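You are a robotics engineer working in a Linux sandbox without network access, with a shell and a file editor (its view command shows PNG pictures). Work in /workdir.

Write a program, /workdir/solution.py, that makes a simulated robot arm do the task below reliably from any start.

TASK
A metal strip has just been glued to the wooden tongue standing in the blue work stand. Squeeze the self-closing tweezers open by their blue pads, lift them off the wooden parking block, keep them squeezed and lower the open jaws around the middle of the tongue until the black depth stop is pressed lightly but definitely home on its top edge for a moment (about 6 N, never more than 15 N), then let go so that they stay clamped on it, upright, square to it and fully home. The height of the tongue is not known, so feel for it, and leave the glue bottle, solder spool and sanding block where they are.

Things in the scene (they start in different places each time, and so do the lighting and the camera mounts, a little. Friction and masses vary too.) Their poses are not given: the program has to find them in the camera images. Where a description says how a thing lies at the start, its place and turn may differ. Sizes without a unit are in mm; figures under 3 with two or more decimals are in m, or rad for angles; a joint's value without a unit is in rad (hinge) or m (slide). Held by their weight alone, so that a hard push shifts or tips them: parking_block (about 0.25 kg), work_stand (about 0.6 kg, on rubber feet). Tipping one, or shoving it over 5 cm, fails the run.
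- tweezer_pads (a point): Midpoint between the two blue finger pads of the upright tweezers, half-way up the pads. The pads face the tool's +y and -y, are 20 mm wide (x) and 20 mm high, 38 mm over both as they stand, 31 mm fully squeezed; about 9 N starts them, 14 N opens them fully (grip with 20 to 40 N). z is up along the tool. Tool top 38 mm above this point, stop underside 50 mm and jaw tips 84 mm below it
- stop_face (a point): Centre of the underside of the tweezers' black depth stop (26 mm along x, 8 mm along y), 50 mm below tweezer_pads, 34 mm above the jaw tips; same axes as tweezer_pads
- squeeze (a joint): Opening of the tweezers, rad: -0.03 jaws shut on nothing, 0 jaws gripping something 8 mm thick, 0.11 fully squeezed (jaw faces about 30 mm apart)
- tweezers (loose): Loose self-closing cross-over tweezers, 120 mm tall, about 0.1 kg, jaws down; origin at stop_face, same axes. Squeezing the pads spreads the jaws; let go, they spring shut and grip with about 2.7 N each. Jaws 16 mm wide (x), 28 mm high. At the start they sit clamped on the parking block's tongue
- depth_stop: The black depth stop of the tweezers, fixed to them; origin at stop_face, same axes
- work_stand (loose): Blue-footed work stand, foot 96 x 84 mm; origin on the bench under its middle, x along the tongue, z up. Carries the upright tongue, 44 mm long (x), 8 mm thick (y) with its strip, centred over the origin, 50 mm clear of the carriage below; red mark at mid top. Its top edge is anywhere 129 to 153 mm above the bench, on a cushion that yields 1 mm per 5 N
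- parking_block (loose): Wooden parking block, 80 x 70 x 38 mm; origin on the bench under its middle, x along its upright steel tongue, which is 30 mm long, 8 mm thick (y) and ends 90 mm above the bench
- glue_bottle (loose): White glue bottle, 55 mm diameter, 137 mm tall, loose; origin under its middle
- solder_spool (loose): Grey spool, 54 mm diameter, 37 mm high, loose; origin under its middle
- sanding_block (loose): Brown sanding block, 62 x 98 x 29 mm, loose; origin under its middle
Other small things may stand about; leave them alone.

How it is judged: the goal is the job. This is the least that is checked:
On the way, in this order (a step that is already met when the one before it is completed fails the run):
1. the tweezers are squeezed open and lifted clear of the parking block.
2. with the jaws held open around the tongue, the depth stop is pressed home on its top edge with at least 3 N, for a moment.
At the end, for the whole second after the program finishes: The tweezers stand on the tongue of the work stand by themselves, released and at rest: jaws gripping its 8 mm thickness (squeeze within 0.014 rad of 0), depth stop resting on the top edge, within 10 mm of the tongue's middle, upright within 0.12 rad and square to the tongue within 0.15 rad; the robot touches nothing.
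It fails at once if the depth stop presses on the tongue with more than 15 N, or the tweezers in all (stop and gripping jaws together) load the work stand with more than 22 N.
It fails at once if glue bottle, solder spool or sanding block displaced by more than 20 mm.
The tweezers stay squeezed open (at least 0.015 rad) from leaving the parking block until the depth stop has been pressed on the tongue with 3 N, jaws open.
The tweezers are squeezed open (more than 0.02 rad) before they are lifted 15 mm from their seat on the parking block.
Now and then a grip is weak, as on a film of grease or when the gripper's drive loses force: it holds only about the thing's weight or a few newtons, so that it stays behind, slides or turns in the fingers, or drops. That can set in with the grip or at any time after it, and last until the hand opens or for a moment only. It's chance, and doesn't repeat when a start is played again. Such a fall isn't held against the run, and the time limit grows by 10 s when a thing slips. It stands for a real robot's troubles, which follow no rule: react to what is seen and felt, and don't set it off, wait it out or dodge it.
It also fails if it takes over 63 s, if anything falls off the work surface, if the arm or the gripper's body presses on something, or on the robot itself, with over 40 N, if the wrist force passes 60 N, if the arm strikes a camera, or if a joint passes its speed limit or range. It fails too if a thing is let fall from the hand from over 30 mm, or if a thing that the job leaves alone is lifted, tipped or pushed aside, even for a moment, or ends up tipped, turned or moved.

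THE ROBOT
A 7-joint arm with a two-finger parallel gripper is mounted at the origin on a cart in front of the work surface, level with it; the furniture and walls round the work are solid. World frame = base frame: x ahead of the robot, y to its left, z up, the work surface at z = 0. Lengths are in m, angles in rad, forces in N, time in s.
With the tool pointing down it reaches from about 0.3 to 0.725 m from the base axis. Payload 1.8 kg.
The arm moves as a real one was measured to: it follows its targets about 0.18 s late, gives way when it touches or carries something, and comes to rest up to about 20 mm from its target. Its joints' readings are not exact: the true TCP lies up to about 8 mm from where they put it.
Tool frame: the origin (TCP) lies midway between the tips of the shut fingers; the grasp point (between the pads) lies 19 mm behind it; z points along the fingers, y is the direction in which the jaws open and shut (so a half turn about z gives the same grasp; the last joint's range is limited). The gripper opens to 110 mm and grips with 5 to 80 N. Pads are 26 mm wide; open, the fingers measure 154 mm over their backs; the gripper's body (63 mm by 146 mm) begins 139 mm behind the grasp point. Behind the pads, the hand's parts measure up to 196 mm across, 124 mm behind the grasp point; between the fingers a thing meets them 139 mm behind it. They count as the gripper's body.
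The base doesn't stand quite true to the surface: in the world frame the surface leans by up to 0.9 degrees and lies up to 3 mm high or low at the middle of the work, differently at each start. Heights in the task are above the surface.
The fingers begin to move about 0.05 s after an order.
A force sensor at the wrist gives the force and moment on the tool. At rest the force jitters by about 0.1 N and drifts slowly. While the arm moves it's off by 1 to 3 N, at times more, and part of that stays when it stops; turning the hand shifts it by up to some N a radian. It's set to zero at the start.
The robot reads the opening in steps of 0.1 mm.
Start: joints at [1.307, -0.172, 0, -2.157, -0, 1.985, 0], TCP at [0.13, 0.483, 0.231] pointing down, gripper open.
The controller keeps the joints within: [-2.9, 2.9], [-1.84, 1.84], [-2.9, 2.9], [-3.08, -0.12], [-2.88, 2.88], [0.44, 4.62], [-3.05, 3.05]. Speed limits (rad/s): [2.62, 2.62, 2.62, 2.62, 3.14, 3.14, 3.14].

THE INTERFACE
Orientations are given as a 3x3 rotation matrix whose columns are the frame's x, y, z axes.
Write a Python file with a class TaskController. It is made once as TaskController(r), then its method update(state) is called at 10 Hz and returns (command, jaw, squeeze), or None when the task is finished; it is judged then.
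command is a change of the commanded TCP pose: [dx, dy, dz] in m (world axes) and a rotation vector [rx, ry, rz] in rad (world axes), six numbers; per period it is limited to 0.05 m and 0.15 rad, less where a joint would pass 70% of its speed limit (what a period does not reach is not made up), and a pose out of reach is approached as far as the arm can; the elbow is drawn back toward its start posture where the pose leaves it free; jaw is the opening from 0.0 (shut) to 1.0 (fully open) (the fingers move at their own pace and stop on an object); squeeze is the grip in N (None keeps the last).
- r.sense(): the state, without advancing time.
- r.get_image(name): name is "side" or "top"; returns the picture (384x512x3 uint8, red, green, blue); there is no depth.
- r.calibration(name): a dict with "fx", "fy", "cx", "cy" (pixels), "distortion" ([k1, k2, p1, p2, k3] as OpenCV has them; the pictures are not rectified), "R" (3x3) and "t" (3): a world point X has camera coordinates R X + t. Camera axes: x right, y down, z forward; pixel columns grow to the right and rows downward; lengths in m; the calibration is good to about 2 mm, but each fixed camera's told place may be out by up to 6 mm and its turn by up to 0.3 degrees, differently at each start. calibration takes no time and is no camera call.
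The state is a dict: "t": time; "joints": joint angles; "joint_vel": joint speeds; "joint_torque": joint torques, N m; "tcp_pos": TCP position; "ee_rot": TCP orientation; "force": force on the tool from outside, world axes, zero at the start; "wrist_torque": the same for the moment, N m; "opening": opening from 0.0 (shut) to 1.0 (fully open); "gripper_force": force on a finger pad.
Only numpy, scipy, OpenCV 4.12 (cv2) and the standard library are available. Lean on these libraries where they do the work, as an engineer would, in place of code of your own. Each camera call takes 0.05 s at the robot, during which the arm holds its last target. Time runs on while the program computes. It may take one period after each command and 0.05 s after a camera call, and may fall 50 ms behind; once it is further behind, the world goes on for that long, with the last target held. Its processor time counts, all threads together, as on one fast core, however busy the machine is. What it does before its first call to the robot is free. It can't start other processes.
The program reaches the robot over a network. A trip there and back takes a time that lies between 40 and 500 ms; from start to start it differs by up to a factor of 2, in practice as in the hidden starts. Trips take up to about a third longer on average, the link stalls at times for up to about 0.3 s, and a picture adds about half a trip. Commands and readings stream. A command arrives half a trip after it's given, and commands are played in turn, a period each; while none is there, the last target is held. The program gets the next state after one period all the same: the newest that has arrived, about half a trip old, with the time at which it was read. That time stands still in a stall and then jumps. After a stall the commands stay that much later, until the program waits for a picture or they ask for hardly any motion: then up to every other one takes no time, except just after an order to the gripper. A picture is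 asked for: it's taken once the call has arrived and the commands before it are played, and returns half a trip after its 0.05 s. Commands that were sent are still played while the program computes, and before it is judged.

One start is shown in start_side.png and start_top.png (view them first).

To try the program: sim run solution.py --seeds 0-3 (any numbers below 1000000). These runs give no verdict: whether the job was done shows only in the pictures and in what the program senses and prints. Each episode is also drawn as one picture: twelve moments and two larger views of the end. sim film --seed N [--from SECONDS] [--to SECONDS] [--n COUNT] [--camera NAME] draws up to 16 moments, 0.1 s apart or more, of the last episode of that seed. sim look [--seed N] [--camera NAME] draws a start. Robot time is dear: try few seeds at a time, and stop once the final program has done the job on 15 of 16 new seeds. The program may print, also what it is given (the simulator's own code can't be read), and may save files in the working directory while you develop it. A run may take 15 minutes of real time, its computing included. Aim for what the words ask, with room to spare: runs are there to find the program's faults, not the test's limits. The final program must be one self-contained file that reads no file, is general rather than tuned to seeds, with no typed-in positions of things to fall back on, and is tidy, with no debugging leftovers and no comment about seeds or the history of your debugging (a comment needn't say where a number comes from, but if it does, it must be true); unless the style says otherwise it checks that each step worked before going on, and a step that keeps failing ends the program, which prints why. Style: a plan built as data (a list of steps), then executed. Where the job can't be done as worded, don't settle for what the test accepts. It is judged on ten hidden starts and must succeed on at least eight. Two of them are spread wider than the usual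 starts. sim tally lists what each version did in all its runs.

View /workdir/start_side.png

View /workdir/start_top.png

```bash
cd /workdir; ls -la; sim --help; sim run --help; sim look --help; sim film --help; nproc; python3 -V
```

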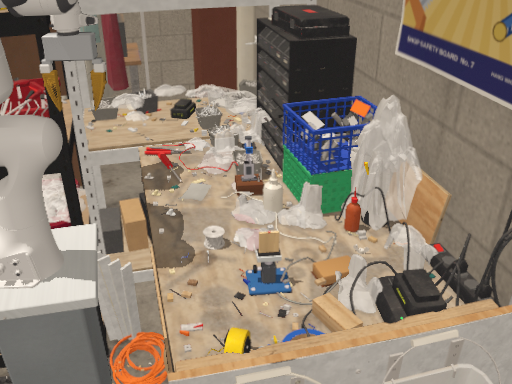

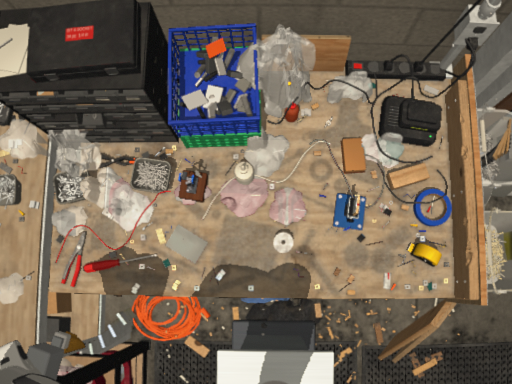

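```text
total 604
drwxr-xr-x  3 agent agent   4096 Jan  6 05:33 .
drwxr-xr-x 23 root  root    4096 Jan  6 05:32 ..
drwxr-xr-x  2 agent agent   4096 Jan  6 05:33 pics
-rw-r--r--  1 agent agent 294402 Jan  1  1970 start_side.png
-rw-r--r--  1 agent agent 310495 Jan  1  1970 start_top.png
usage: sim [-h] {run,look,film,tally} ...

positional arguments:
  {run,look,film,tally}

options:
  -h, --help            show this help message and exit
usage: sim run [-h] [--seeds SEEDS] [--film] program

positional arguments:
  program

options:
  -h, --help     show this help message and exit
  --seeds SEEDS
  --film
usage: sim look [-h] [--seed SEED] [--camera CAMERA]

options:
  -h, --help       show this help message and exit
  --seed SEED
  --camera CAMERA
usage: sim film [-h] [--seed SEED] [--from START] [--to STOP] [--n N]
                [--camera CAMERA]

options:
  -h, --help       show this help message and exit
  --seed SEED
  --from START
  --to STOP
  --n N
  --camera CAMERA
4
Python 3.13.15
```

```bash
cd /workdir; cat > crop.py <<'E'
import cv2,numpy as np
s=cv2.imread('start_side.png');t=cv2.imread('start_top.png')
def c(i,x,y,h=40): return cv2.resize(i[y-h:y+h,x-h:x+h],(640,640),interpolation=cv2.INTER_CUBIC)
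cv2.imwrite('c.png',np.vstack([np.hstack([c(s,250,165),c(s,268,262)]),np.hstack([c(t,193,180),c(t,350,208)])]))
E
python3 crop.py
cat > probe.py <<'E'
import numpy as np, cv2, pickle, time,os
class TaskController:
    def __init__(s,r):
        s.r=r
        d={n:(r.calibration(n),r.get_image(n)) for n in('side','top')}
        d['st']=r.sense()
        print({n:d[n][0] for n in ('side','top')},d['st'])
        os.makedirs('/workdir/data',exist_ok=True)
        pickle.dump(d,open('/workdir/data/p%d.pkl'%time.time_ns(),'wb'))
    def update(s,st): return None
E
sim run probe.py --seeds 0-1; ls data pics; sim look --seed 2; sim tally
```

View /workdir/c.png

```text
seed 0: ran (1.74 s)
  peaks (forces smoothed over 0.04 s; joint_speed as a share of its limit): {'wrist_N': 0.06, 'joint_speed': 0.0}
  printed:
    {'side': {'fx': 517.519725260597, 'fy': 517.519725260597, 'cx': 248.2619755363125, 'cy': 194.26002700927495, 'distortion': array([-0.11791364,  0.        ,  0.        ,  0.        ,  0.        ]), 'R': array([[ 0.96468043, -0.26237787, -0.02344182],
           [-0.14555264, -0.45674196, -0.87761108],
           [ 0.21955886,  0.85002626, -0.47879982]]), 't': array([-0.50946369,  0.19825865,  1.23438259])}, 'top': {'fx': 514.4107785151931, 'fy': 514.4107785151931, 'cx': 259.91868170206436, 'cy': 195.32105729045068, 'distortion': array([-0.16681817,  0.        ,  0.        ,  0.        ,  0.        ]), 'R': array([[ 0.00263402, -0.99997689, -0.00626747],
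           [-0.99034383, -0.00173982, -0.13862205],
           [ 0.13860794,  0.00657208, -0.99032553]]), 't': array([0.04500149, 0.56694758, 1.36158464])}} {'t': 0.3917, 'joints': array([ 1.30700701e+00, -1.63869877e-01,  6.59427511e-06, -2.15583071e+00,
            1.61434489e-06,  1.98529518e+00, -3.18976510e-05]), 'joint_vel': array([ 2.63478558e-04, -4.41381492e-04,  9.68779837e-05, -5.50316385e-04,
           -4.99093030e-04,  1.33097624e-03, -5.18372118e-04]), 'joint_torque': array([ -0.0537097 , -28.45436106,  -0.23039318,  25.63499319,
             0.722835  ,   2.75365916,  -0.08678926]), 'tcp_pos': array([0.13028636, 0.48240733, 0.22764906]), 'ee_rot': array([[ 2.60698421e-01,  9.65418723e-01, -1.73834009e-03],
           [ 9.65397277e-01, -2.60704217e-01, -6.43493992e-03],
           [-6.66560408e-03, -6.10116786e-07, -9.99977785e-01]]), 'force': array([-0.0323595 ,  0.01737041, -0.02578956]), 'wrist_torque': array([-0.00277031,  0.00469273, -0.00013424]), 'gripper_force': 0.0, 'opening': 1.0004524886877828}
seed 1: ran (1.79 s)
  peaks (forces smoothed over 0.04 s; joint_speed as a share of its limit): {'wrist_N': 0.05, 'joint_speed': 0.0}
  printed:
    {'side': {'fx': 517.519725260597, 'fy': 517.519725260597, 'cx': 248.2619755363125, 'cy': 194.26002700927495, 'distortion': array([-0.11791364,  0.        ,  0.        ,  0.        ,  0.        ]), 'R': array([[ 0.9688673 , -0.24663144, -0.02165848],
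           [-0.14580095, -0.4976793 , -0.85501894],
           [ 0.20009558,  0.83155772, -0.5181443 ]]), 't': array([-0.51726153,  0.17554226,  1.25091015])}, 'top': {'fx': 514.4107785151931, 'fy': 514.4107785151931, 'cx': 259.91868170206436, 'cy': 195.32105729045068, 'distortion': array([-0.16681817,  0.        ,  0.        ,  0.        ,  0.        ]), 'R': array([[-0.01913255, -0.99980166,  0.00553059],
           [-0.99458919,  0.01846729, -0.10223164],
           [ 0.10210923, -0.00745662, -0.99474525]]), 't': array([0.03901476, 0.53220577, 1.37490666])}} {'t': 0.425, 'joints': array([ 1.30699078e+00, -1.63762559e-01, -9.77841423e-06, -2.15582252e+00,
           -7.07618396e-05,  1.98530852e+00,  4.57375442e-05]), 'joint_vel': array([-3.66412964e-04,  4.05040841e-04,  2.52023856e-04,  2.10044504e-04,
            5.53703585e-04,  9.24450511e-05,  3.43134684e-04]), 'joint_torque': array([ -0.34211165, -28.09111659,  -0.57779073,  25.72215117,
             0.7255792 ,   2.79541582,  -0.09440851]), 'tcp_pos': array([0.13032069, 0.48239481, 0.22760043]), 'ee_rot': array([[ 2.60776323e-01,  9.65397753e-01, -1.69954260e-03],
           [ 9.65375641e-01, -2.60781853e-01, -6.53428559e-03],
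           [-6.75139450e-03,  6.32899427e-05, -9.99977207e-01]]), 'force': array([-0.03765492,  0.08434565, -0.18290634]), 'wrist_torque': array([-0.0074577 ,  0.00505262,  0.00751282]), 'gripper_force': 0.0, 'opening': 1.0004524886877828}
2 run
data:
p1799213612448620686.pkl
p1799213612463093678.pkl

pics:
picture: /workdir/pics/look_1.png
version 1, probe.py: 2 runs, on seeds 0-1; peak wrist force 0 N, highest fall 0 mm, largest shift of a thing to be left alone 0 mm
The program as it stands hasn't run.
```

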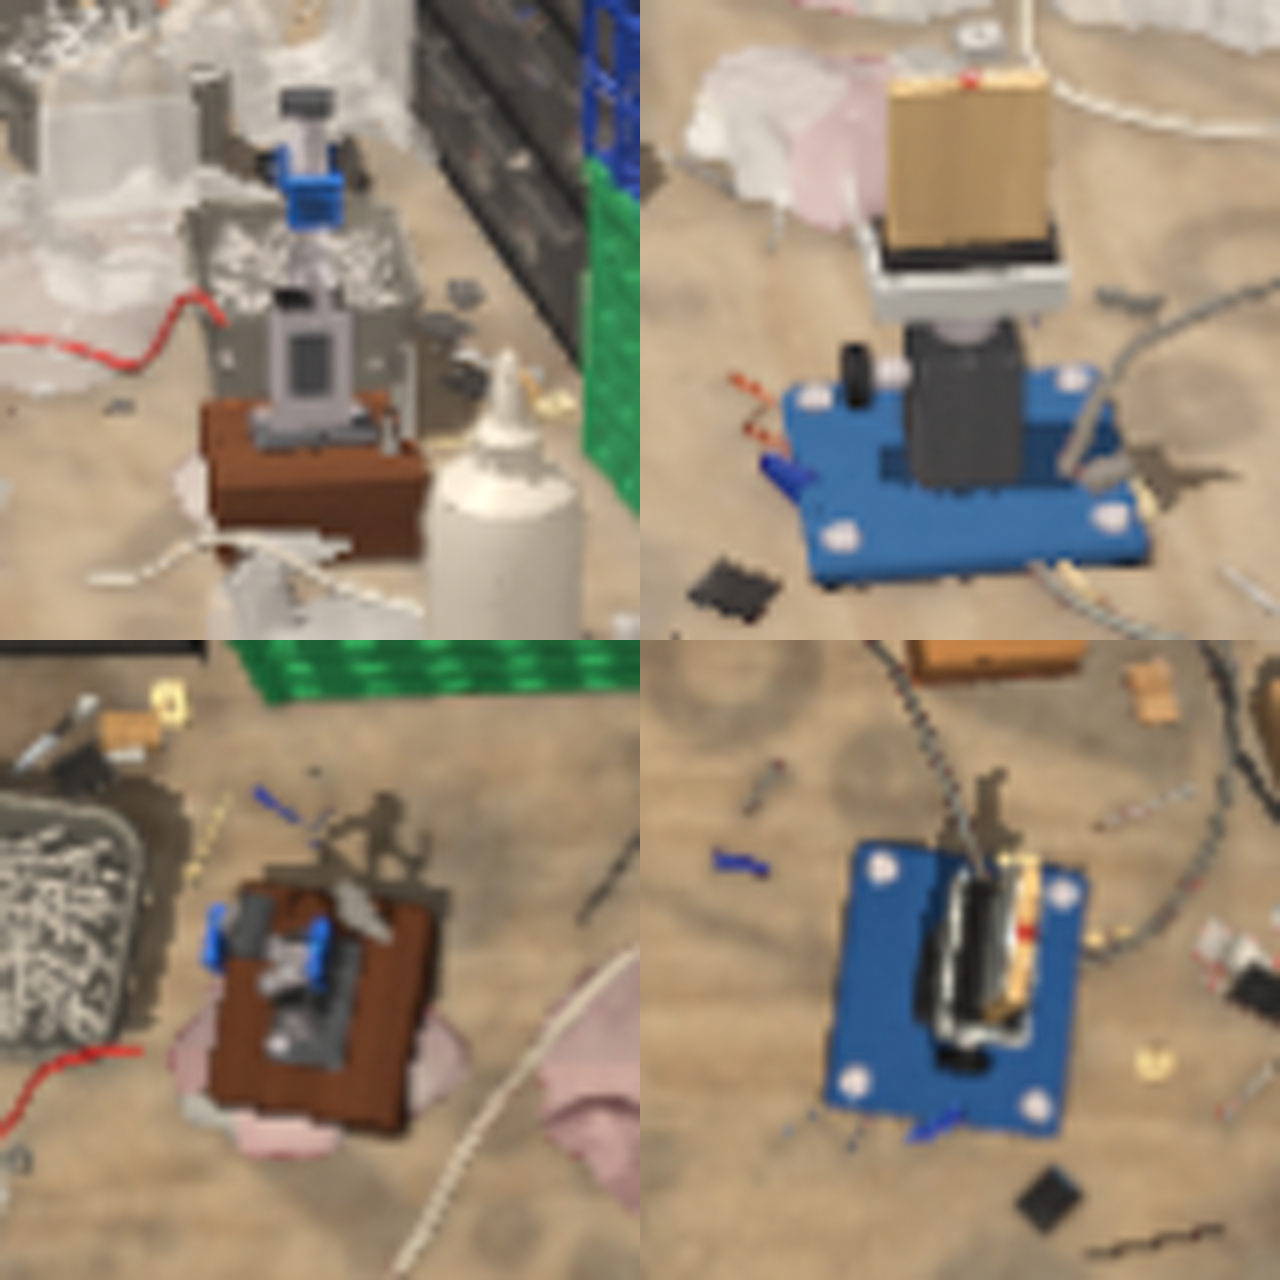

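View /workdir/pics/look_1.png

```bash
cd /workdir; python3 -c "
import cv2;print(cv2.imread('pics/look_1.png').shape)"; sim look --seed 3 --camera top;sim look --seed 3 --camera foo; sim film --seed 0 --n 1; ls -la pics
```

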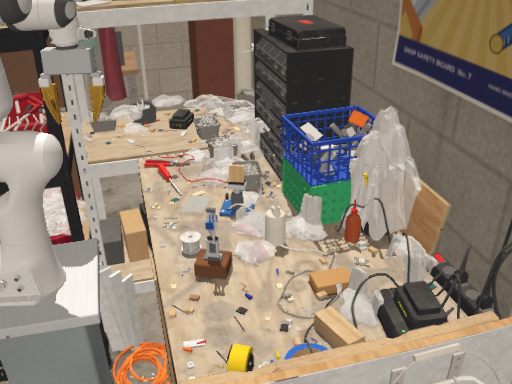

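```text
(384, 512, 3)
picture: /workdir/pics/look_2.png
picture: /workdir/pics/part_0_0.png
total 940
drwxr-xr-x 2 agent agent   4096 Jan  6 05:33 .
drwxr-xr-x 4 agent agent   4096 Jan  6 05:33 ..
-rw-r--r-- 1 agent agent 299748 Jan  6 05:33 look_1.png
-rw-r--r-- 1 agent agent 308762 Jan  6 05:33 look_2.png
-rw-r--r-- 1 agent agent 338601 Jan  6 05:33 part_0_0.png
refused: cameras: side, top
```

```bash
cd /workdir; rm data/*; cat > probe.py <<'E'
import numpy as np, pickle
class TaskController:
    def __init__(s,r):
        d={n:(r.calibration(n),r.get_image(n)) for n in('side','top')}
        k='%08d'%int(abs(d['top'][0]['t'][0])*1e9%1e8)
        print('KEY',k)
        pickle.dump(d,open('/workdir/data/%s.pkl'%k,'wb'))
    def update(s,st): return None
E
sim run probe.py --seeds 0-23 > probe.log; python3 - <<'E'
import re,os,pickle,cv2,numpy as np
for s,k in re.findall(r'seed (\d+):.*?KEY (\d+)',open('probe.log').read(),re.S):
    os.rename(f'data/{k}.pkl',f'data/s{s}.pkl')
for n,(y0,y1,x0,x1) in (('top',(110,290,130,410)),('side',(110,330,150,350))):
    ims=[]
    for s in range(24):
        d=pickle.load(open(f'data/s{s}.pkl','rb'))
        i=d[n][1][y0:y1,x0:x1,::-1].copy(); cv2.putText(i,str(s),(3,15),0,.5,(0,255,255),2); ims.append(i)
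    w=4 if n=='top' else 6
    cv2.imwrite(n+'.png',cv2.resize(np.vstack([np.hstack(ims[i:i+w]) for i in range(0,24,w)]),None,fx=1.6,fy=1.6,interpolation=cv2.INTER_CUBIC))
E
```

View /workdir/top.png

View /workdir/side.png

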